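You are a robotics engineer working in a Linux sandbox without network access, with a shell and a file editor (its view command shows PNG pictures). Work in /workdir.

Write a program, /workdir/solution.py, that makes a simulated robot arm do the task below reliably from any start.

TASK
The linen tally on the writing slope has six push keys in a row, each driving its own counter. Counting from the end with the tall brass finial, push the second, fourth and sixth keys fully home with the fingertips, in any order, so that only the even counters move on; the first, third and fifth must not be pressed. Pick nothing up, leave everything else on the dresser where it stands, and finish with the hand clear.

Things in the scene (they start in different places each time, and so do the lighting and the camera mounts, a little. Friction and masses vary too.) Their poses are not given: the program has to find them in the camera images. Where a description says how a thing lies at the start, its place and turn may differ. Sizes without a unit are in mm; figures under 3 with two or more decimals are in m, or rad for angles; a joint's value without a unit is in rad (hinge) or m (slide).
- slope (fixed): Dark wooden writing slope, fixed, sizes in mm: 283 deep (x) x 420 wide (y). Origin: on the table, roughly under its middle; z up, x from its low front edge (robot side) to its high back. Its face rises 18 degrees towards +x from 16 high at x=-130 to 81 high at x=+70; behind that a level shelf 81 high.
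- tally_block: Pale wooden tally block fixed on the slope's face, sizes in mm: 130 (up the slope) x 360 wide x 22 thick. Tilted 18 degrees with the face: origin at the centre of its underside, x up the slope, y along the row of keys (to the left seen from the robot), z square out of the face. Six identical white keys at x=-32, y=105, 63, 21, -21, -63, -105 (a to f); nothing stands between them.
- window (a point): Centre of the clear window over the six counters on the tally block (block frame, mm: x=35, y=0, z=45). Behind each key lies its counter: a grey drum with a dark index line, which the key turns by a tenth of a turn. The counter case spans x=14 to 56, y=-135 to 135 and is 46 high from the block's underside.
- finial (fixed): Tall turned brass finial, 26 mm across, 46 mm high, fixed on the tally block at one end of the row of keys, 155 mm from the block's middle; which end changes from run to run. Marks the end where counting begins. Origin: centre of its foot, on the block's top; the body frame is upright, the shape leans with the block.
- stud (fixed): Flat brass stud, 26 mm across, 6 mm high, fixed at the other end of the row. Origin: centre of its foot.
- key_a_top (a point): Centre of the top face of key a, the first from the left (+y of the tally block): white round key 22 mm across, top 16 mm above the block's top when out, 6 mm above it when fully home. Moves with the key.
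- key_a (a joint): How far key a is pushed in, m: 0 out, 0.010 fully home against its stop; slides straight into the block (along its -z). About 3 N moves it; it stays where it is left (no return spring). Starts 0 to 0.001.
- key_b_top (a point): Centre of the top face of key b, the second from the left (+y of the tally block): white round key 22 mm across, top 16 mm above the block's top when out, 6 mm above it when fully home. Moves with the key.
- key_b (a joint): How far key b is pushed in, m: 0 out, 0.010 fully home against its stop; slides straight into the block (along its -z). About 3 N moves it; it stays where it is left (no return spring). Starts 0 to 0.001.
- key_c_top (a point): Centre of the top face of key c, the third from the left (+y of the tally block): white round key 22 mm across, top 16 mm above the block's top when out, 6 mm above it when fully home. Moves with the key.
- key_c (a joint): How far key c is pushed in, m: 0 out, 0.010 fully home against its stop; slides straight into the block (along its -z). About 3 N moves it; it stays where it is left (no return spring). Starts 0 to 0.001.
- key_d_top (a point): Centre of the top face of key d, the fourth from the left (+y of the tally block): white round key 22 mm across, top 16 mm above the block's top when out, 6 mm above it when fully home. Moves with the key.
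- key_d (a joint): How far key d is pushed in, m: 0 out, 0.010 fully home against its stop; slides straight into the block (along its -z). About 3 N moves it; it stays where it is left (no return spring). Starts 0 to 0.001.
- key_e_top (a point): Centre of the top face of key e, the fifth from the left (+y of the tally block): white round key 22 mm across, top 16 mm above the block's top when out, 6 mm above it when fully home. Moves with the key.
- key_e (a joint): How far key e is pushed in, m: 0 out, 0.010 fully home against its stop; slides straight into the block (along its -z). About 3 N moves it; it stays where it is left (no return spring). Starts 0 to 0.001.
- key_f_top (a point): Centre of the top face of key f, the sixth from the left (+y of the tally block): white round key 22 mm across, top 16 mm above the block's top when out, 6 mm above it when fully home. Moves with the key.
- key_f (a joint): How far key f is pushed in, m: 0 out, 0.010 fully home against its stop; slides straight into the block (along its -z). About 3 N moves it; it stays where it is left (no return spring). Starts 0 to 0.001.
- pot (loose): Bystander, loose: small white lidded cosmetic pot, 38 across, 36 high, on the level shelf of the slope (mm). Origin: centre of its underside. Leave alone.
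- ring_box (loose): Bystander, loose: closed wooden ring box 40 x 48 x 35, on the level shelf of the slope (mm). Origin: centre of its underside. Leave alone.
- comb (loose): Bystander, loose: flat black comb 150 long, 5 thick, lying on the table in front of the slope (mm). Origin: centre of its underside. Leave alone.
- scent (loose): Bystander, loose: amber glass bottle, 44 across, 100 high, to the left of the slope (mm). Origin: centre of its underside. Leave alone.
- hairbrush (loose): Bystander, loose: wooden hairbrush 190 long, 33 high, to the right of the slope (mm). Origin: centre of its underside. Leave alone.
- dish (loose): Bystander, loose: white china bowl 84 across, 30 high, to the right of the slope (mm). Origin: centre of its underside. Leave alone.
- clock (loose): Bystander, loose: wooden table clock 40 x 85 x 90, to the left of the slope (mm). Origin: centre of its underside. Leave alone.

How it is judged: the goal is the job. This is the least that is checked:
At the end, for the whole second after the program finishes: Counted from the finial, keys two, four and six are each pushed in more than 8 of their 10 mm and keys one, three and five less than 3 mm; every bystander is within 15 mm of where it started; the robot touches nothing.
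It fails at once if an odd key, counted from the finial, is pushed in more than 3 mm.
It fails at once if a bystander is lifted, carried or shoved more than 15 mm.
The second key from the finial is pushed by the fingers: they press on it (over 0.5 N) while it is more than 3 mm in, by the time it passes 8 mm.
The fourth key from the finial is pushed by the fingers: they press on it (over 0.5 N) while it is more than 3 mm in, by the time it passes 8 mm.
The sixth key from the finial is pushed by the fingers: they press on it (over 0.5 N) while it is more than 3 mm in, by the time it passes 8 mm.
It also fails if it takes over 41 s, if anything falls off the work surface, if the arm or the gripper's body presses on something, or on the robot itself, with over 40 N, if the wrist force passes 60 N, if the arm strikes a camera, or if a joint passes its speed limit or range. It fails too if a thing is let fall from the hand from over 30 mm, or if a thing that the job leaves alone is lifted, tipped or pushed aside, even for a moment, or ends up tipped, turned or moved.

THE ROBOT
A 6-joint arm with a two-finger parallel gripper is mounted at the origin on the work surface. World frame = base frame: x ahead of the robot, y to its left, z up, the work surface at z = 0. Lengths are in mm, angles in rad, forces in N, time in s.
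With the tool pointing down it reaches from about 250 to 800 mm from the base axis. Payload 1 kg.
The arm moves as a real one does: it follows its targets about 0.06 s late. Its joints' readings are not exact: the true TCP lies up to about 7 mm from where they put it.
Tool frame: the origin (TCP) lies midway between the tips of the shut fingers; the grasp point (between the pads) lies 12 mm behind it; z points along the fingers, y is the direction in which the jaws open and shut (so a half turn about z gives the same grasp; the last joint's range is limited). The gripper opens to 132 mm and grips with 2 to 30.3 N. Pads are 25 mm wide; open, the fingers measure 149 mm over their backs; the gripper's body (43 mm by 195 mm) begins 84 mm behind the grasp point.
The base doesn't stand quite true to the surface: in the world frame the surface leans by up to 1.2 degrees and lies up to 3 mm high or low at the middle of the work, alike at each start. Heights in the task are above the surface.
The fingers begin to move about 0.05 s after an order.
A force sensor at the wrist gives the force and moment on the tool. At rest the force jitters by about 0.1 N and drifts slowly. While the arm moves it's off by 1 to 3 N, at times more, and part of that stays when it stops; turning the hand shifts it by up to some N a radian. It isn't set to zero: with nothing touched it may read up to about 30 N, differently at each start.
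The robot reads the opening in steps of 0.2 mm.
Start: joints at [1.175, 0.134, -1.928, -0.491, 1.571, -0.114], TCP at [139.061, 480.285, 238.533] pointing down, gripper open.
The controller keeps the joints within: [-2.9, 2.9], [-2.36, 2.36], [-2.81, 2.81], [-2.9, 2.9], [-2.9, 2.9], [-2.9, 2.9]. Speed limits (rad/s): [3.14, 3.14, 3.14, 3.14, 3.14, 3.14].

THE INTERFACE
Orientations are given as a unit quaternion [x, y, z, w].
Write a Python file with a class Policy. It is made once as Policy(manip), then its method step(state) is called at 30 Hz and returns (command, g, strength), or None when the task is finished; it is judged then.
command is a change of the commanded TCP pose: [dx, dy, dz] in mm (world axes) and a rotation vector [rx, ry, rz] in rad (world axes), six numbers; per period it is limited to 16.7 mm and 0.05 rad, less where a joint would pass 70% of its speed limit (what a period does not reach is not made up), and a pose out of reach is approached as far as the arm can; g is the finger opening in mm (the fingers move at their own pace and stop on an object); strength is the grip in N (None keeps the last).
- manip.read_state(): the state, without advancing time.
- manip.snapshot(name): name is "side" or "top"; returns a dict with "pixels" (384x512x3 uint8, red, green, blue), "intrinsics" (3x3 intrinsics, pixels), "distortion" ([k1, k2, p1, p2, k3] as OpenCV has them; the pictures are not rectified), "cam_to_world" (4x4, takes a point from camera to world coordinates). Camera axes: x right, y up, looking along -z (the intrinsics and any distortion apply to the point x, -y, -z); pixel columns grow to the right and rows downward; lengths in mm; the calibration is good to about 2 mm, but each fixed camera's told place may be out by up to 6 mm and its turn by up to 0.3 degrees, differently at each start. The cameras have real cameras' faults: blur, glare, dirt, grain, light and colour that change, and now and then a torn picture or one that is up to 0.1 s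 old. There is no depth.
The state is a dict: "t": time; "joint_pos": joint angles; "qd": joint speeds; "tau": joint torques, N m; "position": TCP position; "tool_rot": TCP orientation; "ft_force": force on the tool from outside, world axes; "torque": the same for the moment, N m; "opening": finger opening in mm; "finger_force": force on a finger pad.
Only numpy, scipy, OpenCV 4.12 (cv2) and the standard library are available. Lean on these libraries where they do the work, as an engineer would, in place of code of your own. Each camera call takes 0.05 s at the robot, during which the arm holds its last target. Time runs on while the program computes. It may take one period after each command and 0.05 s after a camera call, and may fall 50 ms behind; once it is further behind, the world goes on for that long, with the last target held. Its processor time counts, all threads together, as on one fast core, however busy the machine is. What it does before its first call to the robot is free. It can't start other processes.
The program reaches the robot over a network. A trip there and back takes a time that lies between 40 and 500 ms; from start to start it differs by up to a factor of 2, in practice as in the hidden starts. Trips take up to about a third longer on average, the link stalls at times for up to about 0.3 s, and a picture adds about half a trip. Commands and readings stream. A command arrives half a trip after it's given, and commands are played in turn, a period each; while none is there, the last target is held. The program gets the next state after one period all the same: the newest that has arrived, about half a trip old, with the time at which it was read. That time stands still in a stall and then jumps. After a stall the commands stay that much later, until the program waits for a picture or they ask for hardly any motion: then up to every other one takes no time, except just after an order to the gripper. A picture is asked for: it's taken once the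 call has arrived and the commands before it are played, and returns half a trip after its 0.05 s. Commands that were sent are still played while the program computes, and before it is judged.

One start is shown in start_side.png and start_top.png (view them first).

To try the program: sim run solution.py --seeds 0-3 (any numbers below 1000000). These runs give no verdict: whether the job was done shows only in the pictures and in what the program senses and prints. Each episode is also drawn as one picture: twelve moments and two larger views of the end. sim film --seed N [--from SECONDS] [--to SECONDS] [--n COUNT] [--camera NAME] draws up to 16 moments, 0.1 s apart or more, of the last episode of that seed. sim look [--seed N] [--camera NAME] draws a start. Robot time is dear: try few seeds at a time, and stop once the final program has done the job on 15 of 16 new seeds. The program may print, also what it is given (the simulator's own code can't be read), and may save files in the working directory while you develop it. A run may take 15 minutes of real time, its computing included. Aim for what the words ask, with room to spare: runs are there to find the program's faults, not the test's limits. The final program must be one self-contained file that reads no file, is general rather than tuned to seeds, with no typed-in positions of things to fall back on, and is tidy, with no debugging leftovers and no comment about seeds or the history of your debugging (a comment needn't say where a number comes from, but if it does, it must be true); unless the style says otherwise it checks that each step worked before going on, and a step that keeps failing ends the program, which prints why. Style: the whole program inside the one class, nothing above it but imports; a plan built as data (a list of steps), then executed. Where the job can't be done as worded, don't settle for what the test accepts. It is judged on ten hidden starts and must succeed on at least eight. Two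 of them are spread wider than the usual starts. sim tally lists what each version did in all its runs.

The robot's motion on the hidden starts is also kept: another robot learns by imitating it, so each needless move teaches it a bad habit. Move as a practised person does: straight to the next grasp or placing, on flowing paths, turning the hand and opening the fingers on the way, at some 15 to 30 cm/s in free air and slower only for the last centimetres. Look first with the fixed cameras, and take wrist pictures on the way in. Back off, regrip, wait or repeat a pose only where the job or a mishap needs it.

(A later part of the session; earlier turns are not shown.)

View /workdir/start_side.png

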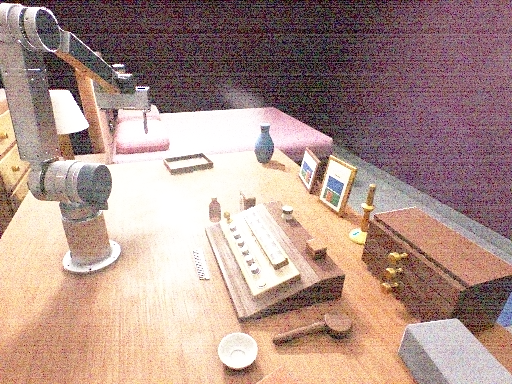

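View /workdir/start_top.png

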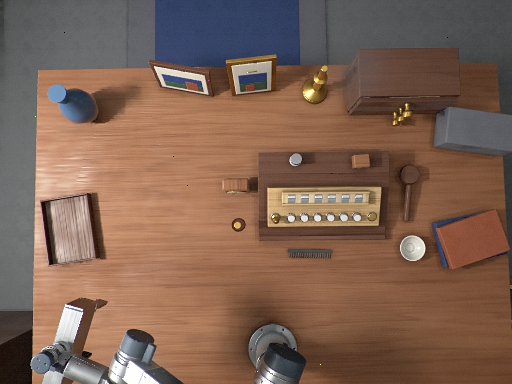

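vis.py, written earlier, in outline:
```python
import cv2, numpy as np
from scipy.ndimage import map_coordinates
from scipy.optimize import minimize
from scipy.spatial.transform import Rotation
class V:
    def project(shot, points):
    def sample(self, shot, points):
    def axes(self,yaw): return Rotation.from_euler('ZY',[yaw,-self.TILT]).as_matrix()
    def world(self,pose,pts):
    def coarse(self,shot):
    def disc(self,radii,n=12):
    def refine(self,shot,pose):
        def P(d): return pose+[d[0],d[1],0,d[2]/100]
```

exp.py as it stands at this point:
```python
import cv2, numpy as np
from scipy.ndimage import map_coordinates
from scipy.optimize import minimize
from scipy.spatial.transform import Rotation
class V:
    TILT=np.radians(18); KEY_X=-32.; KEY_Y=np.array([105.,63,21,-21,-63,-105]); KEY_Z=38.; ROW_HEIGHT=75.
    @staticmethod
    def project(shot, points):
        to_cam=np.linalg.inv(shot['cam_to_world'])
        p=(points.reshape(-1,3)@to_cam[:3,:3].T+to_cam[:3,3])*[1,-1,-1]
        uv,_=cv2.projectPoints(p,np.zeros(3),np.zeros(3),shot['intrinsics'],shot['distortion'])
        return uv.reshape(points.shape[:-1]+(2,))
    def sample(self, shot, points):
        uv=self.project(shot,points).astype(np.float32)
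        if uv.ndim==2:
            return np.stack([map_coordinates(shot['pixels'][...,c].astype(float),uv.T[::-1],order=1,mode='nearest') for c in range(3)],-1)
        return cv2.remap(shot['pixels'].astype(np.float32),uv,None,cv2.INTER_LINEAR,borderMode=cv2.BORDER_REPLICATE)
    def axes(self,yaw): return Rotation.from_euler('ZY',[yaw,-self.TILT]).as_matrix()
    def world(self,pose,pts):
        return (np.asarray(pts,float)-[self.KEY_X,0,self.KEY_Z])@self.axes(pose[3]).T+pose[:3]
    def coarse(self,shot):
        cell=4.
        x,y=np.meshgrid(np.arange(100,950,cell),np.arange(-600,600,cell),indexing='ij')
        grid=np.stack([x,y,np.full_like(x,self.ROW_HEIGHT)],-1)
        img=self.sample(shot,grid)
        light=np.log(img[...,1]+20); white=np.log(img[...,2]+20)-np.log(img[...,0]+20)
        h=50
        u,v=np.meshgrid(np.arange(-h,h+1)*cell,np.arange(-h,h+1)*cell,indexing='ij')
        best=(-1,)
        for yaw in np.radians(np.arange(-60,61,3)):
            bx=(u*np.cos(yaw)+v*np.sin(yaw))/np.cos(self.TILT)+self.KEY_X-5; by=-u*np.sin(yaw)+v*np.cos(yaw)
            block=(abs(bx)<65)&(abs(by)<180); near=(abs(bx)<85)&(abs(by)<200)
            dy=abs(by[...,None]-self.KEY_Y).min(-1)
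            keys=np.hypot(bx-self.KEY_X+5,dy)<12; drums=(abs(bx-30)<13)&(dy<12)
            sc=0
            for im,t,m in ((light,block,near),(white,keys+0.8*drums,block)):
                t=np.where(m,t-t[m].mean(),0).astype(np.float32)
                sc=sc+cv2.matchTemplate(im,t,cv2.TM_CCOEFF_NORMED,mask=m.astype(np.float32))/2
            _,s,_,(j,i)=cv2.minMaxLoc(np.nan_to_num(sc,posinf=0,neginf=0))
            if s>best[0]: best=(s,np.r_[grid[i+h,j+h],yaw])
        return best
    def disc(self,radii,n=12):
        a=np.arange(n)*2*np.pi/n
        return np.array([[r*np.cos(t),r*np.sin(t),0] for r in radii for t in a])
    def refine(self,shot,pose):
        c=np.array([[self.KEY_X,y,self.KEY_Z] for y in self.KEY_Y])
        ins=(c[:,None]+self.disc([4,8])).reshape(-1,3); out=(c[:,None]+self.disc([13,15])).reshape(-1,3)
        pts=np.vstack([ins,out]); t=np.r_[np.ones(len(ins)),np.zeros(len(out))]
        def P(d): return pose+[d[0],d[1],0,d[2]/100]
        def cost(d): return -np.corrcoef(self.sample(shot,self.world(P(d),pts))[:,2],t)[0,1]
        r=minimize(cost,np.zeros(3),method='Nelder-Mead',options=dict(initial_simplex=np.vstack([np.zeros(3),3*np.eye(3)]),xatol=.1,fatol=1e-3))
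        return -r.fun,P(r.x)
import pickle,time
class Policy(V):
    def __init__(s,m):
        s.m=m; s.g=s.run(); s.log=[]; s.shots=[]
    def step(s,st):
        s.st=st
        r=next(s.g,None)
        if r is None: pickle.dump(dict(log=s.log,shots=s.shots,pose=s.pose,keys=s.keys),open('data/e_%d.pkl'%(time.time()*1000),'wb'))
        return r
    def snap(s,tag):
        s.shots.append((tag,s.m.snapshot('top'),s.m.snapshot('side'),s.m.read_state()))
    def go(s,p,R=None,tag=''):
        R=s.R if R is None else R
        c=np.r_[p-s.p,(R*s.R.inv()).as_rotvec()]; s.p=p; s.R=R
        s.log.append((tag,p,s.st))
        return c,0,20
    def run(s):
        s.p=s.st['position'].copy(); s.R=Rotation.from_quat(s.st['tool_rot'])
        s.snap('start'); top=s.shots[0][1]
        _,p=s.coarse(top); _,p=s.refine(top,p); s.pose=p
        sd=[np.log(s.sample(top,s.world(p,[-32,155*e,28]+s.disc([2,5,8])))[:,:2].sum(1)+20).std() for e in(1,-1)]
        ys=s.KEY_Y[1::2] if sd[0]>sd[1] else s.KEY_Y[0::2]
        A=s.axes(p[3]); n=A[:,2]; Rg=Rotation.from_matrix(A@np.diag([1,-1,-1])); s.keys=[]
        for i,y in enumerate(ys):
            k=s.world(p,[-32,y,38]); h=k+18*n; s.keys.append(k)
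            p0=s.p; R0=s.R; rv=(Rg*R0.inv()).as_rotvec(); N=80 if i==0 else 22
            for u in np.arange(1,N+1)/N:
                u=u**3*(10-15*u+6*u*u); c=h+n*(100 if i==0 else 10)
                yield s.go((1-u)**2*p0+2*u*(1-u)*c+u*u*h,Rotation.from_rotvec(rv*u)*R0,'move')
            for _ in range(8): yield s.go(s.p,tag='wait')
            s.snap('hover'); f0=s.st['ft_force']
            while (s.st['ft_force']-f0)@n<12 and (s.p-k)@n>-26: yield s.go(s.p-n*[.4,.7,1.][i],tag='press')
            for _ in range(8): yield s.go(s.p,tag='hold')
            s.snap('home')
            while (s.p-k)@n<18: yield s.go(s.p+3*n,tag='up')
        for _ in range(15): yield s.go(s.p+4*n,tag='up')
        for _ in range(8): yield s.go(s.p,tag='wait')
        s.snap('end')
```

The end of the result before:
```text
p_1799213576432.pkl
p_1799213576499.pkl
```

```bash
cd /workdir; sed -i 's/\[.4,.7,1.\]\[i\]/[.2,.3,.3][i]/; s/@n<12 and/@n<8 and/' exp.py
python3 - <<'E'
s=open('exp.py').read()
s=s.replace("        if r is None: pickle.dump(dict(log=s.log,shots=s.shots,pose=s.pose,keys=s.keys),open('data/e_%d.pkl'%(time.time()*1000),'wb'))\n","        if r is None: s.dump()\n")
s=s.replace("    def snap(","    def dump(s): pickle.dump(dict(log=s.log,shots=s.shots,pose=s.pose,keys=s.keys),open('data/e_%d.pkl'%s.pose[0],'wb'))\n    def snap(")
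s=s.replace("s.snap('home')","s.snap('home'); s.dump()")
open('exp.py','w').write(s)
E
sim run exp.py --seeds 0-0; cat > lg.py <<'E'
import pickle,sys,numpy as np
from vis import V
np.set_printoptions(suppress=True,precision=2,linewidth=150)
d=pickle.load(open(sys.argv[1],'rb')); A=V().axes(d['pose'][3]); k=d['pose'][:3]
f0=None;last=''
for tag,p,st in d['log']:
    if tag=='press' and last!='press': f0=st['ft_force'];m0=st['torque']
    last=tag
    if f0 is not None and tag in('press','hold','up'): print(tag,'%.3f'%st['t'],'%.2f'%((p-k)@A[:,2]),(st['position']-k)@A,(st['ft_force']-f0)@A,(st['torque']-m0)@A*10)
E
python3 lg.py data/e_*.pkl | awk 'NR<210 || NR%2==0'
```

```text
seed 0: ran (24.0 s, 0.62 s of it while the program computed)
  peaks (forces smoothed over 0.04 s; joint_speed as a share of its limit): {'wrist_N': 31.96, 'joint_speed': 0.38}
seed 0 drawn, picture: /workdir/pics/film_5_0.png
1 run
press 3.775 17.80 [  0.4  104.72  18.68] [0. 0. 0.] [0. 0. 0.]
press 4.050 17.60 [  0.19 105.18  18.49] [-0.07 -0.04 -0.16] [-0.18 -0.05  0.  ]
press 4.083 17.40 [  0.17 105.2   18.48] [-0.12 -0.08  0.01] [-0.1   0.01 -0.09]
press 4.125 17.20 [  0.23 105.21  18.46] [-0.   -0.13  0.13] [-0.14 -0.11 -0.02]
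press 4.150 17.00 [  0.23 105.22  18.38] [-0.21  0.14  0.24] [-0.23 -0.08 -0.04]
press 4.183 16.80 [  0.26 105.24  18.21] [ 0.07 -0.21 -0.12] [-0.15 -0.15 -0.07]
press 4.225 16.60 [  0.23 105.27  17.9 ] [ 0.37 -0.17  0.07] [ 0.07 -0.28 -0.11]
press 4.258 16.40 [  0.19 105.27  17.65] [ 0.62 -0.17 -0.01] [-0.14 -0.31 -0.13]
press 4.283 16.20 [  0.13 105.29  17.44] [ 0.19  0.07 -0.3 ] [-0.27 -0.27 -0.2 ]
press 4.325 16.00 [  0.11 105.3   17.17] [-0.11  0.02 -0.34] [-0.11 -0.06 -0.  ]
press 4.358 15.80 [  0.1  105.31  16.99] [ 0.01  0.14 -0.44] [-0.19 -0.02 -0.05]
press 4.383 15.60 [  0.1  105.33  16.85] [-0.14 -0.06 -0.23] [-0.09 -0.1  -0.17]
press 4.417 15.40 [  0.08 105.32  16.64] [-0.1   0.26 -0.13] [-0.21 -0.06 -0.12]
press 4.458 15.20 [  0.1  105.36  16.42] [ 0.21  0.14 -0.31] [-0.29 -0.12 -0.06]
press 4.492 15.00 [  0.1  105.36  16.22] [-0.07  0.25 -0.39] [-0.11 -0.26 -0.  ]
press 4.525 14.80 [  0.1  105.4   16.04] [ 0.16  0.38 -0.12] [-0.23 -0.2  -0.2 ]
press 4.550 14.60 [  0.1  105.42  15.89] [ 0.34  0.37 -0.09] [-0.17 -0.29 -0.18]
press 4.592 14.40 [  0.1  105.41  15.63] [ 0.36  0.13 -0.39] [-0.09 -0.16 -0.17]
press 4.625 14.20 [  0.08 105.43  15.43] [ 0.16 -0.28 -0.08] [-0.23 -0.06  0.  ]
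press 4.658 14.00 [  0.06 105.47  15.23] [ 0.27 -0.21  0.02] [-0.32 -0.2  -0.03]
press 4.692 13.80 [  0.06 105.47  15.03] [-0.01 -0.29  0.12] [-0.23 -0.03 -0.14]
press 4.725 13.60 [  0.06 105.49  14.85] [ 0.31  0.11 -0.1 ] [-0.36 -0.12  0.03]
press 4.758 13.40 [  0.08 105.52  14.66] [ 0.08 -0.18 -0.15] [-0.07 -0.17 -0.3 ]
press 4.783 13.20 [  0.05 105.51  14.5 ] [-0.07 -0.18 -0.23] [-0.23 -0.14 -0.1 ]
press 4.825 13.00 [  0.05 105.52  14.25] [-0.08 -0.01 -0.24] [-0.11 -0.21 -0.23]
press 4.858 12.80 [  0.02 105.55  14.05] [ 0.11 -0.22 -0.24] [-0.21 -0.21 -0.05]
press 4.892 12.60 [  0.04 105.58  13.87] [ 0.21 -0.02 -0.22] [-0.05 -0.17 -0.13]
press 4.925 12.40 [  0.04 105.58  13.67] [ 0.13 -0.07 -0.07] [-0.15 -0.06 -0.09]
press 4.958 12.20 [  0.04 105.59  13.47] [ 0.07  0.08 -0.07] [-0.19 -0.15 -0.12]
press 4.983 12.00 [  0.02 105.61  13.32] [ 0.23  0.15 -0.24] [-0.18 -0.14 -0.16]
press 5.025 11.80 [  0.02 105.62  13.07] [-0.07  0.01 -0.25] [-0.22 -0.11 -0.09]
press 5.058 11.60 [  0.04 105.65  12.89] [ 0.07 -0.15 -0.39] [-0.12 -0.11 -0.04]
press 5.092 11.40 [  0.   105.67  12.67] [-0.01  0.05 -0.26] [-0.22 -0.22 -0.02]
press 5.125 11.20 [  0.02 105.66  12.5 ] [-0.56 -0.31 -0.07] [-0.23 -0.06 -0.15]
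press 5.150 11.00 [ -0.01 105.68  12.33] [-0.45 -0.32 -0.2 ] [-0.19 -0.14 -0.06]
press 5.183 10.80 [  0.   105.71  12.14] [ 0.1  -0.34 -0.21] [-0.22 -0.18 -0.06]
press 5.217 10.60 [ -0.02 105.72  11.93] [ 0.39 -0.45  0.25] [-0.17 -0.28 -0.17]
press 5.250 10.40 [ -0.02 105.74  11.74] [ 0.12 -0.88  0.18] [-0.35 -0.19 -0.19]
press 5.292 10.20 [ -0.04 105.76  11.48] [ 0.21 -0.33  0.16] [-0.15 -0.28 -0.13]
press 5.325 10.00 [ -0.03 105.77  11.28] [ 0.14 -0.07 -0.29] [-0.15 -0.23  0.01]
press 5.358 9.80 [ -0.02 105.76  11.1 ] [0.14 0.03 0.39] [-0.13 -0.29 -0.04]
press 5.392 9.60 [ -0.04 105.81  10.9 ] [-0.11  0.09  0.03] [-0.15 -0.26 -0.21]
press 5.417 9.40 [ -0.06 105.81  10.74] [-0.05  0.11 -0.24] [-0.21 -0.26 -0.12]
press 5.450 9.20 [ -0.06 105.82  10.55] [ 0.13 -0.16  0.25] [-0.21 -0.14 -0.1 ]
press 5.483 9.00 [ -0.03 105.84  10.36] [ 0.18 -0.21  0.1 ] [-0.21 -0.16 -0.17]
press 5.517 8.80 [ -0.06 105.87  10.16] [ 0.07 -0.52  0.36] [-0.13 -0.12 -0.15]
press 5.550 8.60 [ -0.06 105.88   9.96] [ 0.45 -0.15  0.48] [-0.21 -0.16  0.06]
press 5.592 8.40 [ -0.07 105.89   9.71] [-0.29 -0.09  0.17] [-0.17 -0.16 -0.16]
press 5.625 8.20 [ -0.08 105.91   9.52] [-0.09  0.25  0.21] [-0.13 -0.14 -0.14]
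press 5.658 8.00 [ -0.06 105.82   9.3 ] [ 0.42  0.1  -0.07] [-0.06 -0.13 -0.12]
press 5.692 7.80 [ -0.01 105.72   9.09] [ 0.32 -0.2   0.23] [-0.25 -0.12 -0.3 ]
press 5.725 7.60 [  0.02 105.6    8.88] [ 0.69 -0.37  0.14] [-0.33 -0.16 -0.22]
press 5.758 7.40 [  0.05 105.51   8.67] [ 0.5  -0.29 -0.07] [-0.17 -0.25 -0.06]
press 5.792 7.20 [  0.1  105.42   8.46] [ 0.67 -0.46  0.26] [-0.17 -0.2  -0.2 ]
press 5.825 7.00 [  0.13 105.33   8.25] [ 0.31 -0.19 -0.08] [-0.24 -0.19 -0.08]
press 5.850 6.80 [  0.13 105.34   8.1 ] [ 0.31 -0.01 -0.18] [ 0.   -0.16 -0.14]
press 5.883 6.60 [  0.14 105.3    7.89] [ 0.51 -0.17  0.17] [-0.19 -0.21 -0.12]
press 5.917 6.40 [  0.15 105.27   7.68] [ 0.67  0.03 -0.03] [-0.26 -0.24 -0.32]
press 5.950 6.20 [  0.15 105.27   7.48] [ 0.75 -0.02 -0.13] [-0.24 -0.23 -0.2 ]
press 5.992 6.00 [  0.16 105.24   7.22] [ 0.45  0.51 -0.22] [-0.17 -0.19 -0.14]
press 6.017 5.80 [  0.16 105.22   7.06] [0.2  0.28 0.06] [-0.14 -0.26  0.02]
press 6.058 5.60 [  0.16 105.22   6.82] [ 0.42  0.17 -0.08] [-0.06 -0.27 -0.15]
press 6.083 5.40 [  0.18 105.21   6.68] [ 0.19  0.43 -0.3 ] [-0.22 -0.15 -0.12]
press 6.117 5.20 [  0.19 105.22   6.48] [ 0.12  0.24 -0.23] [-0.1  -0.12 -0.14]
press 6.158 5.00 [  0.19 105.21   6.23] [ 0.18  0.24 -0.04] [-0.13 -0.11 -0.21]
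press 6.192 4.80 [  0.17 105.2    6.01] [ 0.2  -0.03 -0.37] [-0.08 -0.12 -0.2 ]
press 6.225 4.60 [  0.18 105.2    5.82] [ 0.14 -0.25 -0.29] [-0.17 -0.33 -0.22]
press 6.250 4.40 [  0.17 105.21   5.66] [ 0.15  0.   -0.06] [-0.07 -0.27 -0.04]
press 6.283 4.20 [  0.18 105.21   5.47] [-0.25 -0.02 -0.22] [-0.12 -0.24 -0.13]
press 6.325 4.00 [  0.17 105.21   5.22] [ 0.33 -0.23  0.15] [-0.01 -0.23 -0.1 ]
press 6.350 3.80 [  0.18 105.23   5.07] [0.39 0.25 0.14] [-0.02 -0.19 -0.17]
press 6.383 3.60 [  0.17 105.21   4.86] [ 0.34  0.17 -0.24] [-0.05 -0.16 -0.12]
press 6.417 3.40 [  0.18 105.21   4.68] [ 0.04  0.24 -0.32] [-0.15 -0.24 -0.02]
press 6.450 3.20 [  0.17 105.2    4.48] [ 0.23  0.26 -0.12] [-0.24 -0.23  0.05]
press 6.483 3.00 [  0.19 105.22   4.28] [0.13 0.08 0.01] [-0.14 -0.25 -0.14]
press 6.525 2.80 [  0.17 105.23   4.02] [ 0.1  -0.14 -0.17] [-0.16 -0.26 -0.19]
press 6.550 2.60 [  0.18 105.21   3.88] [ 0.18 -0.21 -0.03] [-0.15 -0.23 -0.16]
press 6.583 2.40 [  0.17 105.23   3.68] [0.34 0.05 0.09] [-0.15 -0.2   0.06]
press 6.625 2.20 [  0.15 105.24   3.41] [0.01 0.07 0.23] [-0.02 -0.25 -0.16]
press 6.650 2.00 [  0.16 105.23   3.27] [ 0.34  0.08 -0.23] [-0.04 -0.25 -0.14]
press 6.683 1.80 [  0.16 105.22   3.07] [ 0.77  0.22 -0.08] [ 0.07 -0.01 -0.17]
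press 6.725 1.60 [  0.15 105.22   2.81] [0.69 0.24 0.1 ] [-0.05 -0.18 -0.09]
press 6.750 1.40 [  0.18 105.22   2.68] [0.5  0.4  0.23] [-0.07 -0.19 -0.06]
press 6.783 1.20 [  0.17 105.22   2.46] [-0.04  0.22  0.1 ] [-0.01 -0.13 -0.27]
press 6.817 1.00 [  0.18 105.22   2.27] [ 0.2   0.25 -0.25] [-0.11 -0.17 -0.05]
press 6.858 0.80 [  0.17 105.21   2.01] [-0.03  0.13  0.12] [-0.05 -0.25 -0.04]
press 6.892 0.60 [  0.2  105.22   1.83] [0.42 0.07 0.49] [-0.04 -0.18 -0.15]
press 6.917 0.40 [  0.18 105.22   1.68] [-0.19  0.14  0.29] [-0.06 -0.14 -0.02]
press 6.950 0.20 [  0.17 105.23   1.47] [0.01 0.32 0.41] [ 0.02 -0.   -0.09]
press 6.992 0.00 [  0.19 105.21   1.23] [0.36 0.36 0.14] [-0.04 -0.2  -0.14]
press 7.025 -0.20 [  0.16 105.21   1.02] [ 0.16  0.14 -0.17] [-0.11 -0.   -0.06]
press 7.050 -0.40 [  0.18 105.23   0.88] [ 0.26 -0.11  0.15] [-0.05 -0.05 -0.08]
press 7.092 -0.60 [  0.17 105.23   0.62] [-0.31  0.34  0.16] [-0.24 -0.12 -0.08]
press 7.117 -0.80 [  0.18 105.21   0.47] [-0.01  0.29  0.22] [ 0.04 -0.05 -0.01]
press 7.158 -1.00 [  0.19 105.22   0.22] [0.22 0.62 0.54] [-0.26 -0.12 -0.19]
press 7.183 -1.20 [  0.18 105.21   0.07] [-0.21  0.42  0.41] [-0.01 -0.21 -0.13]
press 7.217 -1.40 [  0.19 105.22  -0.13] [-0.13  0.38  0.05] [-0.11 -0.26 -0.07]
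press 7.250 -1.60 [  0.15 105.22  -0.33] [-0.13  0.31 -0.3 ] [-0.05 -0.06  0.02]
press 7.292 -1.80 [  0.18 105.22  -0.58] [-0.17  0.43 -0.18] [ 0.02 -0.03 -0.07]
press 7.317 -2.00 [  0.16 105.22  -0.73] [ 0.29  0.22 -0.1 ] [-0.09 -0.19 -0.07]
press 7.358 -2.20 [  0.17 105.22  -0.98] [ 0.4   0.08 -0.15] [-0.06  0.04 -0.16]
press 7.383 -2.40 [  0.16 105.22  -1.14] [ 0.44 -0.03 -0.02] [-0.1  -0.21 -0.01]
press 7.417 -2.60 [  0.15 105.2   -1.34] [-0.14  0.11 -0.09] [-0.07 -0.24 -0.07]
press 7.450 -2.80 [  0.16 105.23  -1.54] [ 0.4   0.17 -0.05] [-0.23 -0.14 -0.11]
press 7.492 -3.00 [  0.18 105.23  -1.76] [-0.08  0.01  1.77] [-0.31  0.88 -0.17]
press 7.517 -3.20 [  0.21 105.23  -1.85] [-0.82 -0.37  2.65] [-0.98  2.62 -0.08]
press 7.550 -3.40 [  0.18 105.24  -2.01] [-0.43 -0.16  2.83] [-0.78  1.83 -0.01]
press 7.583 -3.60 [  0.19 105.25  -2.16] [-0.25 -0.16  2.57] [-0.65  1.82 -0.06]
press 7.617 -3.80 [  0.21 105.25  -2.35] [-0.61 -0.12  2.75] [-0.73  1.85 -0.07]
press 7.650 -4.00 [  0.18 105.25  -2.58] [-0.66 -0.36  2.73] [-0.57  2.07 -0.08]
press 7.683 -4.20 [  0.2  105.25  -2.78] [-0.86 -0.2   2.89] [-0.51  2.05 -0.01]
press 7.717 -4.40 [  0.17 105.24  -3.02] [-0.48  0.27  2.54] [-0.47  2.04  0.06]
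press 7.750 -4.60 [  0.16 105.25  -3.23] [-0.92  0.12  2.62] [-0.34  2.02 -0.05]
press 7.783 -4.80 [  0.15 105.25  -3.46] [-0.56  0.24  2.19] [-0.66  1.87 -0.1 ]
press 7.825 -5.00 [  0.15 105.25  -3.72] [-0.62  0.1   2.48] [-0.61  1.91 -0.11]
press 7.850 -5.20 [  0.16 105.26  -3.88] [-0.47 -0.03  2.64] [-0.63  1.89 -0.05]
press 7.892 -5.40 [  0.16 105.24  -4.14] [-0.27  0.19  2.78] [-0.33  1.86 -0.07]
press 7.917 -5.60 [  0.14 105.24  -4.3 ] [-0.72  0.69  2.98] [-0.43  2.   -0.06]
press 7.958 -5.80 [  0.15 105.25  -4.57] [-0.69 -0.01  2.72] [-0.43  1.97 -0.01]
press 7.983 -6.00 [  0.15 105.27  -4.7 ] [-0.7  -0.19  2.57] [-0.41  1.96 -0.03]
press 8.017 -6.20 [  0.16 105.26  -4.9 ] [-0.53 -0.28  2.88] [-0.57  2.1   0.01]
press 8.058 -6.40 [  0.15 105.25  -5.17] [-0.54  0.22  2.49] [-0.26  2.04 -0.06]
press 8.083 -6.60 [  0.17 105.27  -5.31] [-0.4   0.32  2.72] [-0.17  1.98  0.08]
press 8.125 -6.80 [  0.16 105.27  -5.57] [-0.76  0.18  2.94] [-0.14  2.11 -0.09]
press 8.158 -7.00 [  0.15 105.27  -5.77] [-0.71  0.05  2.86] [-0.15  2.17  0.08]
press 8.183 -7.20 [  0.15 105.28  -5.91] [-0.6   0.18  2.86] [-0.07  2.21 -0.1 ]
press 8.225 -7.40 [  0.15 105.29  -6.17] [-0.59  0.08  3.17] [ 0.01  2.06 -0.09]
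press 8.258 -7.60 [  0.14 105.28  -6.37] [-0.23  0.13  2.87] [0.08 2.2  0.02]
press 8.283 -7.80 [  0.11 105.28  -6.53] [-0.76  0.12  2.8 ] [ 0.15  2.24 -0.13]
press 8.325 -8.00 [  0.12 105.29  -6.79] [-0.57 -0.53  3.13] [ 0.11  2.18 -0.15]
press 8.350 -8.20 [  0.15 105.29  -6.92] [-0.82 -0.34  3.58] [ 0.1   2.15 -0.08]
press 8.383 -8.40 [  0.14 105.3   -7.12] [-0.98  0.1   3.29] [0.2  2.3  0.12]
press 8.425 -8.60 [  0.13 105.27  -7.38] [-0.79 -0.    3.07] [ 0.31  2.54 -0.07]
press 8.458 -8.80 [  0.12 105.29  -7.58] [-0.9   0.27  3.21] [ 0.28  2.47 -0.07]
press 8.492 -9.00 [  0.12 105.27  -7.8 ] [-0.71  0.2   3.01] [0.41 2.42 0.06]
press 8.517 -9.20 [  0.11 105.3   -7.93] [-1.13  0.3   2.94] [ 0.37  2.42 -0.02]
press 8.550 -9.40 [  0.12 105.29  -8.14] [-1.02  0.23  2.89] [0.43 2.38 0.17]
press 8.583 -9.60 [  0.11 105.3   -8.33] [-0.99  0.6   2.82] [ 0.38  2.47 -0.12]
press 8.625 -9.80 [  0.12 105.29  -8.59] [-0.83 -0.11  2.69] [ 0.63  2.54 -0.18]
press 8.658 -10.00 [  0.12 105.29  -8.78] [-1.07 -0.06  2.6 ] [ 0.52  2.54 -0.01]
press 8.683 -10.20 [  0.11 105.3   -8.94] [-1.15  0.21  2.76] [ 0.57  2.55 -0.25]
press 8.717 -10.40 [  0.08 105.3   -9.15] [-0.81  0.29  3.26] [0.73 2.75 0.11]
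press 8.758 -10.60 [  0.12 105.3   -9.38] [-0.68  0.83  2.92] [ 0.89  2.69 -0.  ]
press 8.783 -10.80 [  0.1  105.3   -9.55] [-0.68  0.75  2.72] [ 0.84  2.6  -0.15]
press 8.825 -11.00 [  0.09 105.31  -9.81] [-1.25  0.61  2.65] [ 0.99  2.7  -0.06]
press 8.850 -11.20 [  0.09 105.3   -9.95] [-1.32  0.69  2.73] [ 1.05  2.7  -0.13]
press 8.883 -11.40 [  0.1  105.32 -10.14] [-1.31  0.61  2.75] [ 1.21  2.95 -0.05]
press 8.925 -11.60 [  0.1  105.31 -10.39] [-1.2   0.51  3.34] [ 1.05  2.97 -0.14]
press 8.958 -11.80 [  0.09 105.3  -10.6 ] [-1.03  0.42  2.98] [ 1.1   2.95 -0.1 ]
press 8.983 -12.00 [  0.1  105.31 -10.74] [-1.25  0.35  3.39] [ 1.3   3.09 -0.2 ]
press 9.017 -12.20 [  0.07 105.3  -10.96] [-1.24  0.61  3.22] [ 1.15  3.   -0.11]
press 9.050 -12.40 [  0.09 105.33 -11.14] [-1.49  0.19  2.97] [ 1.32  3.01 -0.07]
press 9.092 -12.60 [  0.1  105.32 -11.39] [-1.66  0.42  3.34] [ 1.5   3.03 -0.09]
press 9.117 -12.80 [  0.09 105.33 -11.51] [-2.6  -0.05  5.98] [0.95 5.63 0.12]
hold 9.158 -12.80 [  0.14 105.37 -11.57] [-5.11 -0.61 11.34] [-0.77 11.42  0.04]
hold 9.183 -12.80 [  0.13 105.35 -11.62] [-6.56 -1.31 14.  ] [-1.86 13.77  0.21]
hold 9.225 -12.80 [  0.17 105.35 -11.66] [-8.5  -2.24 17.53] [-3.18 17.84  0.37]
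hold 9.258 -12.80 [  0.19 105.38 -11.67] [-9.75 -2.54 20.12] [-4.03 20.31  0.2 ]
hold 9.292 -12.80 [  0.21 105.36 -11.66] [-9.82 -2.52 20.03] [-4.36 20.94  0.34]
hold 9.317 -12.80 [  0.17 105.37 -11.68] [-10.01  -2.58  20.11] [-4.22 21.1   0.17]
hold 9.358 -12.80 [  0.17 105.34 -11.69] [-10.15  -2.42  20.2 ] [-4.23 21.04  0.36]
hold 9.383 -12.80 [  0.18 105.37 -11.68] [-9.89 -2.26 20.07] [-4.28 21.14  0.19]
up 9.425 -9.80 [  0.18 105.36 -11.68] [-9.96 -2.52 20.31] [-4.31 21.1   0.26]
up 9.700 -6.80 [  0.16 105.37 -11.68] [-9.95 -2.64 20.43] [-4.25 21.07  0.17]
up 9.742 -3.80 [  0.15 105.38 -11.68] [-10.4   -2.57  20.48] [-4.49 21.12  0.13]
up 9.775 -0.80 [  0.17 105.36 -11.62] [-8.67 -1.85 14.6 ] [-2.78 17.63  0.2 ]
up 9.808 2.20 [  0.22 105.26 -11.09] [ 0.6  -0.42 -0.93] [-0.11 -0.67 -0.16]
up 9.842 5.20 [  0.56 105.21  -9.31] [ 0.51  0.12 -0.27] [-0.15 -0.31  0.01]
up 9.867 8.20 [  1.12 105.19  -7.21] [-0.24  0.07 -0.58] [-0.03 -0.17  0.01]
up 9.908 11.20 [  1.98 105.06  -3.1 ] [-0.31  0.53 -0.33] [-0.09 -0.39 -0.04]
up 9.933 14.20 [  2.3  104.92  -0.58] [-0.72  0.42 -0.1 ] [-0.25 -0.25  0.04]
up 9.967 17.20 [  2.54 104.73   2.7 ] [-1.56 -0.1  -0.44] [-0.34 -0.25 -0.06]
up 10.008 20.20 [  2.71 104.44   6.64] [-1.06  0.58 -0.84] [-0.13 -0.02 -0.18]
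press 11.033 17.70 [ 0.51 20.9  18.31] [0. 0. 0.] [0. 0. 0.]
press 11.325 17.40 [ 0.36 20.89 18.3 ] [-0.43 -0.05 -0.1 ] [-0.05 -0.03  0.06]
press 11.350 17.10 [ 0.22 20.89 18.28] [-0.28  0.06 -0.19] [-0.    0.08  0.22]
press 11.383 16.80 [ 0.18 20.88 18.28] [-0.51 -0.13 -0.33] [-0.1   0.05 -0.12]
press 11.417 16.50 [ 0.36 20.89 18.38] [-0.04 -0.49 -0.42] [-0.04  0.    0.04]
press 11.450 16.20 [ 0.42 20.9  18.32] [-0.24  0.02 -0.34] [-0.03 -0.16  0.1 ]
press 11.483 15.90 [ 0.34 20.89 18.07] [-0.34  0.17 -0.71] [-0.14 -0.01  0.18]
press 11.517 15.60 [ 0.1  20.89 17.67] [-0.24 -0.01 -0.52] [-0.2  -0.04  0.  ]
press 11.558 15.30 [-0.19 20.87 17.14] [-0.19 -0.11  0.01] [-0.11  0.05  0.12]
press 11.583 15.00 [-0.39 20.89 16.81] [-0.15  0.19 -0.51] [0.08 0.04 0.06]
press 11.625 14.70 [-0.66 20.87 16.28] [-0.1  -0.11  0.27] [-0.01 -0.02  0.11]
press 11.650 14.40 [-0.81 20.88 15.99] [0.19 0.27 0.23] [-0.04 -0.01  0.03]
press 11.683 14.10 [-1.03 20.88 15.6 ] [ 0.34 -0.13  0.21] [-0.06 -0.11  0.08]
press 11.717 13.80 [-1.24 20.87 15.21] [ 0.11 -0.19 -0.22] [-0.   -0.13  0.02]
press 11.758 13.50 [-1.44 20.86 14.78] [ 0.26 -0.13 -0.12] [-0.13 -0.24  0.05]
press 11.783 13.20 [-1.61 20.88 14.51] [ 0.65 -0.13 -0.42] [-0.03 -0.13 -0.04]
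press 11.817 12.90 [-1.75 20.87 14.18] [ 0.   -0.26 -0.53] [-0.06 -0.06 -0.01]
press 11.850 12.60 [-1.75 20.91 13.85] [ 0.01 -0.24 -0.18] [-0.09  0.11 -0.01]
press 11.892 12.30 [-1.52 20.92 13.52] [ 0.66 -0.32 -0.99] [-0.11 -0.03  0.11]
press 11.925 12.00 [-1.22 20.94 13.27] [ 0.49 -0.19 -0.3 ] [-0.18 -0.36  0.1 ]
press 11.958 11.70 [-0.95 20.96 13.03] [ 0.76  0.17 -0.79] [-0.17 -0.17  0.06]
press 11.983 11.40 [-0.74 20.98 12.84] [ 0.63  0.12 -0.46] [-0.15 -0.09  0.07]
press 12.017 11.10 [-0.54 20.99 12.57] [ 0.25 -0.18 -0.93] [-0.28 -0.08  0.02]
press 12.058 10.80 [-0.38 21.   12.22] [ 0.24  0.34 -0.74] [-0.09 -0.1   0.02]
press 12.083 10.50 [-0.33 21.02 12.02] [ 0.28  0.02 -0.52] [-0.13  0.   -0.02]
press 12.117 10.20 [-0.27 21.02 11.72] [ 0.46  0.09 -0.55] [-0.02 -0.07 -0.  ]
press 12.158 9.90 [-0.17 21.04 11.37] [ 0.06  0.33 -0.67] [-0.12  0.02 -0.01]
press 12.192 9.60 [-0.12 21.03 11.07] [ 0.14 -0.08 -0.62] [-0.19  0.    0.16]
press 12.225 9.30 [-0.07 21.04 10.79] [-0.13  0.27 -0.24] [-0.22 -0.09  0.07]
press 12.250 9.00 [-0.05 21.05 10.55] [ 0.09  0.5  -0.39] [0.03 0.01 0.26]
press 12.292 8.70 [-0.   21.07 10.21] [-0.26  0.19 -0.4 ] [-0.15 -0.06 -0.01]
press 12.325 8.40 [ 0.   21.08  9.95] [-0.27  0.44 -0.27] [0.03 0.06 0.13]
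press 12.358 8.10 [ 0.06 21.08  9.69] [ 0.01  0.29 -0.65] [-0.03 -0.11  0.12]
press 12.392 7.80 [ 0.09 21.15  9.42] [-0.28  0.3  -0.26] [ 0.07 -0.02  0.04]
press 12.417 7.50 [ 0.09 21.23  9.2 ] [-0.73  0.35 -0.31] [-0.12 -0.02  0.02]
press 12.458 7.20 [ 0.08 21.3   8.81] [-0.52  0.33 -0.1 ] [-0.1  -0.01  0.09]
press 12.483 6.90 [ 0.09 21.33  8.59] [-0.02  0.43 -0.02] [-0.06 -0.13 -0.01]
press 12.558 6.30 [ 0.08 21.35  7.89] [-0.03  0.52 -0.28] [-0.09  0.01  0.08]
press 12.625 5.70 [ 0.11 21.36  7.31] [ 0.1   0.26 -0.25] [0.04 0.19 0.02]
press 12.683 5.10 [ 0.11 21.38  6.78] [-0.01  0.05 -0.49] [-0.18 -0.1   0.05]
press 12.750 4.50 [ 0.12 21.39  6.18] [-0.17 -0.02  0.14] [ 0.04 -0.19 -0.02]
press 12.817 3.90 [ 0.11 21.41  5.58] [-0.01  0.2  -0.61] [ 0.08 -0.16  0.01]
press 12.883 3.30 [ 0.14 21.42  5.  ] [ 0.08  0.3  -0.08] [-0.13 -0.24  0.07]
press 12.950 2.70 [ 0.1  21.42  4.39] [ 0.12 -0.18 -0.18] [-0.23 -0.04  0.06]
press 13.017 2.10 [ 0.11 21.43  3.79] [ 0.68 -0.11 -0.51] [-0.04 -0.11  0.04]
press 13.092 1.50 [ 0.13 21.43  3.12] [ 0.31  0.33 -0.3 ] [ 0.11 -0.16  0.11]
press 13.158 0.90 [ 0.12 21.46  2.52] [ 0.42 -0.   -0.13] [-0.03 -0.13  0.12]
press 13.225 0.30 [ 0.11 21.46  1.91] [ 0.1  -0.33 -0.15] [-0.03 -0.12  0.08]
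press 13.283 -0.30 [ 0.12 21.47  1.4 ] [-0.03 -0.38 -0.45] [-0.26 -0.24  0.03]
press 13.350 -0.90 [ 0.13 21.49  0.8 ] [ 0.24 -0.18 -0.05] [-0.02  0.07  0.  ]
press 13.425 -1.50 [ 0.12 21.49  0.13] [-0.11  0.19  0.1 ] [-0.09  0.1  -0.05]
press 13.492 -2.10 [ 0.13 21.51 -0.46] [-0.78  0.05 -0.04] [-0.09  0.11  0.07]
press 13.550 -2.70 [ 0.11 21.5  -1.01] [-0.41  0.26 -0.11] [-0.06  0.12  0.03]
press 13.617 -3.30 [ 0.13 21.53 -1.59] [-0.34  0.15 -0.36] [-0.19  0.16  0.14]
press 13.692 -3.90 [ 0.1  21.53 -2.27] [ 0.08  0.26 -0.08] [-0.27  0.03  0.02]
press 13.750 -4.50 [ 0.14 21.53 -2.78] [-0.72 -0.14  2.05] [-0.13  1.16  0.06]
press 13.825 -5.10 [ 0.12 21.55 -3.33] [-1.02 -0.31  2.68] [-0.4   1.85  0.19]
press 13.883 -5.70 [ 0.13 21.55 -3.84] [-1.15 -0.35  2.41] [-0.28  2.15  0.08]
press 13.958 -6.30 [ 0.13 21.58 -4.54] [-1.73 -0.63  3.55] [-0.75  2.43  0.25]
press 14.025 -6.90 [ 0.1  21.59 -5.18] [-1.37 -0.5   2.76] [-0.69  2.3   0.15]
press 14.092 -7.50 [ 0.08 21.6  -5.81] [-1.45 -0.36  2.92] [-0.99  2.28  0.22]
press 14.158 -8.10 [ 0.07 21.6  -6.45] [-1.15 -0.13  2.75] [-0.88  2.26  0.17]
press 14.225 -8.70 [ 0.09 21.6  -7.05] [-1.19 -0.09  2.66] [-1.01  2.39  0.27]
press 14.283 -9.30 [ 0.07 21.63 -7.57] [-1.31 -0.48  2.72] [-1.06  2.3  -0.04]
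press 14.350 -9.90 [ 0.06 21.62 -8.2 ] [-1.11 -0.63  2.73] [-1.06  2.27  0.12]
press 14.417 -10.50 [ 0.07 21.64 -8.79] [-0.99 -0.42  2.76] [-1.32  2.27  0.18]
press 14.483 -11.10 [ 0.04 21.65 -9.4 ] [-1.22 -0.68  2.78] [-1.27  2.34  0.12]
press 14.558 -11.70 [  0.03  21.67 -10.09] [-1.04 -1.27  2.77] [-1.88  2.47  0.26]
press 14.625 -12.30 [  0.06  21.68 -10.67] [-1.25 -1.41  2.33] [-1.84  2.47  0.23]
press 14.683 -12.90 [  0.04  21.66 -11.21] [-1.49 -0.7   2.46] [-1.49  2.56  0.1 ]
press 14.758 -13.50 [  0.02  21.66 -11.9 ] [-1.41 -0.16  2.42] [-0.17  2.84  0.1 ]
press 14.825 -14.10 [  0.02  21.64 -12.5 ] [-2.31  0.37  5.01] [0.79 4.53 0.17]
hold 14.892 -14.10 [  0.11  21.67 -12.65] [-8.63 -0.59 18.19] [-0.23 18.09  0.13]
hold 14.950 -14.10 [  0.15  21.68 -12.73] [-12.73  -0.96  25.61] [-1.07 26.23  0.29]
hold 15.025 -14.10 [  0.16  21.67 -12.74] [-13.59  -1.09  26.85] [-1.45 28.3   0.18]
hold 15.083 -14.10 [  0.13  21.68 -12.75] [-13.77  -0.74  26.87] [-1.41 28.26  0.35]
up 15.408 -8.10 [  0.14  21.68 -12.74] [-13.39  -1.07  26.91] [-1.52 28.24  0.29]
up 15.475 -2.10 [  0.12  21.66 -12.63] [-9.24 -0.42 14.6 ] [-0.17 18.99  0.25]
up 15.542 3.90 [ 0.42 21.6  -9.91] [-0.07 -0.93 -1.26] [-0.45 -0.09 -0.04]
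up 15.600 9.90 [ 1.72 21.57 -4.31] [ 1.22 -0.56 -0.43] [-0.05 -0.2   0.08]
up 15.667 15.90 [ 2.25 21.5   2.36] [ 1.05  0.38 -1.37] [-0.19 -0.07  0.02]
press 16.742 17.70 [ -0.65 -63.65  18.19] [0. 0. 0.] [0. 0. 0.]
press 17.050 17.10 [ -0.27 -62.84  18.27] [ 0.33 -0.16  0.16] [ 0.05 -0.15 -0.02]
press 17.108 16.50 [  0.22 -62.83  18.41] [0.16 0.29 0.94] [-0.1   0.02  0.05]
press 17.183 15.90 [  0.46 -62.82  17.92] [-0.29  0.09  0.28] [ 0.02 -0.04  0.23]
press 17.242 15.30 [  0.36 -62.77  17.21] [ 0.1  -0.07  0.25] [-0.17  0.09  0.33]
press 17.308 14.70 [  0.23 -62.76  16.5 ] [-0.58 -0.18  0.04] [-0.07  0.07  0.05]
press 17.375 14.10 [  0.18 -62.73  15.87] [-0.06 -0.32 -0.24] [-0.04 -0.07  0.07]
press 17.442 13.50 [  0.18 -62.73  15.24] [-0.25 -0.53 -0.28] [-0.16 -0.01 -0.06]
press 17.508 12.90 [  0.17 -62.72  14.6 ] [-0.17 -0.65 -0.34] [-0.23 -0.05  0.08]
press 17.575 12.30 [  0.16 -62.72  14.  ] [-0.73 -0.33 -0.29] [-0.26  0.26  0.05]
press 17.642 11.70 [  0.18 -62.7   13.39] [-0.23 -0.11 -0.46] [-0.23  0.22  0.01]
press 17.708 11.10 [  0.19 -62.71  12.8 ] [-0.96 -0.53 -0.05] [-0.09  0.15  0.05]
press 17.775 10.50 [  0.18 -62.69  12.19] [-0.54  0.13 -0.07] [-0.09  0.29 -0.03]
press 17.842 9.90 [  0.18 -62.69  11.58] [-0.47  0.35  0.18] [0.14 0.2  0.16]
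press 17.908 9.30 [  0.17 -62.69  10.98] [-0.58  0.31 -0.15] [-0.12  0.22  0.28]
press 17.975 8.70 [  0.18 -62.68  10.38] [-0.47  0.33  0.58] [-0.09  0.12  0.02]
press 18.042 8.10 [  0.2  -62.68   9.79] [-0.05  0.09  0.31] [ 0.08 -0.05  0.02]
press 18.117 7.50 [  0.19 -62.68   9.11] [0.04 0.37 0.18] [0.02 0.01 0.01]
press 18.183 6.90 [  0.18 -62.65   8.51] [-0.15 -0.22 -0.17] [ 0.17  0.02 -0.06]
press 18.250 6.30 [  0.21 -62.66   7.92] [-0.54 -0.43  0.25] [-0.07  0.14  0.17]
press 18.317 5.70 [  0.19 -62.66   7.31] [ 0.05 -0.22  0.14] [-0.18  0.14  0.1 ]
press 18.383 5.10 [  0.2  -62.65   6.72] [0.36 0.33 0.35] [-0.08  0.07  0.05]
press 18.442 4.50 [  0.17 -62.63   6.18] [-0.19 -0.04  0.3 ] [-0.26 -0.06  0.04]
press 18.508 3.90 [  0.17 -62.72   5.58] [-0.14 -0.02  0.45] [-0.1  -0.1   0.05]
press 18.575 3.30 [  0.16 -62.73   4.97] [-0.05 -0.05  0.79] [ 0.16 -0.13 -0.02]
press 18.650 2.70 [  0.17 -62.75   4.31] [-0.35  0.23 -0.14] [-0.04 -0.    0.21]
press 18.708 2.10 [  0.18 -62.75   3.78] [-0.07  0.25  0.43] [-0.01  0.04  0.11]
press 18.783 1.50 [  0.17 -62.75   3.11] [-0.23  0.26  0.5 ] [0.05 0.13 0.02]
press 18.842 0.90 [  0.17 -62.77   2.58] [-0.71  0.21 -0.03] [-0.13 -0.05  0.02]
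press 18.917 0.30 [  0.17 -62.77   1.91] [0.08 0.09 0.  ] [-0.01 -0.03  0.12]
press 18.983 -0.30 [  0.18 -62.79   1.32] [ 0.14 -0.28 -0.17] [ 0.05 -0.12 -0.01]
press 19.042 -0.90 [  0.17 -62.78   0.79] [-0.13 -0.4   0.06] [-0.2   0.15  0.11]
press 19.108 -1.50 [  0.14 -62.78   0.18] [ 0.18 -0.39  0.28] [ 0.12 -0.1   0.05]
press 19.183 -2.10 [  0.17 -62.79  -0.5 ] [-0.25 -0.26  0.6 ] [-0.06  0.11  0.1 ]
press 19.242 -2.70 [  0.16 -62.77  -1.01] [-0.52  0.24  0.45] [0.17 0.08 0.05]
press 19.317 -3.30 [  0.17 -62.78  -1.69] [-0.28 -0.05 -0.09] [-0.09  0.09  0.12]
press 19.383 -3.90 [  0.16 -62.79  -2.29] [-0.51  0.04  0.07] [-0.08  0.13  0.12]
press 19.442 -4.50 [  0.16 -62.78  -2.82] [-0.43  0.21 -0.04] [0.01 0.05 0.07]
press 19.517 -5.10 [  0.19 -62.78  -3.48] [0.05 0.07 0.44] [ 0.02 -0.03  0.12]
press 19.583 -5.70 [  0.17 -62.78  -4.09] [ 0.23  0.45 -0.04] [ 0.17 -0.05  0.02]
press 19.642 -6.30 [  0.21 -62.77  -4.55] [-1.42  0.89  3.4 ] [0.53 2.75 0.05]
press 19.708 -6.90 [  0.18 -62.77  -5.06] [-1.02  0.17  3.57] [0.24 2.03 0.07]
press 19.775 -7.50 [  0.17 -62.76  -5.67] [-1.13  0.23  3.29] [0.35 2.05 0.07]
press 19.842 -8.10 [  0.16 -62.75  -6.32] [-1.28  0.16  2.92] [0.29 2.26 0.09]
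press 19.917 -8.70 [  0.16 -62.72  -7.02] [-0.99  0.01  3.23] [0.38 2.17 0.22]
press 19.983 -9.30 [  0.15 -62.74  -7.65] [-1.2   0.13  3.26] [0.66 2.22 0.14]
press 20.050 -9.90 [  0.14 -62.73  -8.27] [-1.45  0.29  2.95] [0.89 2.32 0.06]
press 20.117 -10.50 [  0.14 -62.73  -8.88] [-1.21  0.58  3.42] [1.1  2.39 0.23]
press 20.175 -11.10 [  0.1  -62.72  -9.43] [-0.75  0.57  3.54] [1.06 2.28 0.12]
press 20.250 -11.70 [  0.11 -62.7  -10.11] [-1.39  0.64  3.14] [1.05 2.45 0.01]
press 20.308 -12.30 [  0.1  -62.7  -10.64] [-1.49  1.    3.05] [ 1.23  2.69 -0.05]
press 20.375 -12.90 [  0.1  -62.69 -11.24] [-1.14  0.38  3.04] [ 1.25  2.55 -0.01]
press 20.450 -13.50 [  0.14 -62.7  -11.89] [-1.33  0.76  3.08] [1.44 2.59 0.05]
press 20.517 -14.10 [  0.07 -62.69 -12.52] [-1.38  0.55  3.15] [ 1.65  2.73 -0.01]
press 20.583 -14.70 [  0.09 -62.67 -13.11] [-1.05  1.01  3.02] [2.   2.76 0.01]
press 20.642 -15.30 [  0.1  -62.68 -13.6 ] [-2.38  0.78  7.  ] [2.63 6.04 0.17]
hold 20.717 -15.30 [  0.18 -62.69 -13.76] [-9.13  1.8  20.12] [ 4.2  19.18  0.15]
hold 20.775 -15.30 [  0.2  -62.68 -13.84] [-13.03   2.05  27.91] [ 4.88 26.9   0.34]
hold 20.850 -15.30 [  0.21 -62.7  -13.85] [-13.83   2.07  29.11] [ 4.8  28.78  0.15]
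hold 20.908 -15.30 [  0.21 -62.68 -13.85] [-13.8    2.34  28.88] [ 4.86 28.76  0.07]
up 21.233 -9.30 [  0.23 -62.67 -13.83] [-13.63   2.34  28.85] [ 4.81 28.68 -0.12]
up 21.292 -3.30 [  0.21 -62.67 -13.8 ] [-11.85   2.39  21.6 ] [ 4.52 24.32  0.23]
up 21.358 2.70 [  0.27 -62.6  -11.7 ] [0.02 0.19 0.08] [ 0.02 -0.08  0.13]
up 21.433 8.70 [  1.87 -62.48  -4.6 ] [-0.28  0.41  0.28] [ 0.04 -0.1  -0.01]
up 21.500 14.70 [  2.26 -62.19   2.  ] [-0.41  0.17 -0.43] [ 0.12 -0.05  0.08]
up 21.558 20.70 [  2.27 -61.88   7.46] [-1.04  0.29 -0.33] [ 0.02  0.08 -0.12]
up 21.633 28.70 [  2.28 -61.54  14.28] [-0.1   0.32 -0.26] [-0.1   0.11 -0.08]
up 21.692 36.70 [  2.2  -61.25  19.62] [-0.68  0.3   0.56] [ 0.17 -0.03  0.17]
up 21.767 44.70 [  1.88 -61.08  27.9 ] [0.22 1.52 0.86] [0.2  0.03 0.13]
up 21.825 52.70 [  2.11 -61.14  35.3 ] [ 1.12  0.35 -0.55] [-0.08  0.06  0.14]
up 21.900 60.70 [  2.35 -61.18  44.7 ] [-0.2   0.06  0.89] [-0.04  0.03  0.04]
up 21.967 68.70 [  2.46 -61.18  52.85] [-0.91  0.54  0.8 ] [0.09 0.32 0.16]
up 22.025 76.70 [  2.52 -61.22  59.94] [-0.55  0.35  0.48] [ 0.1  -0.    0.17]
```

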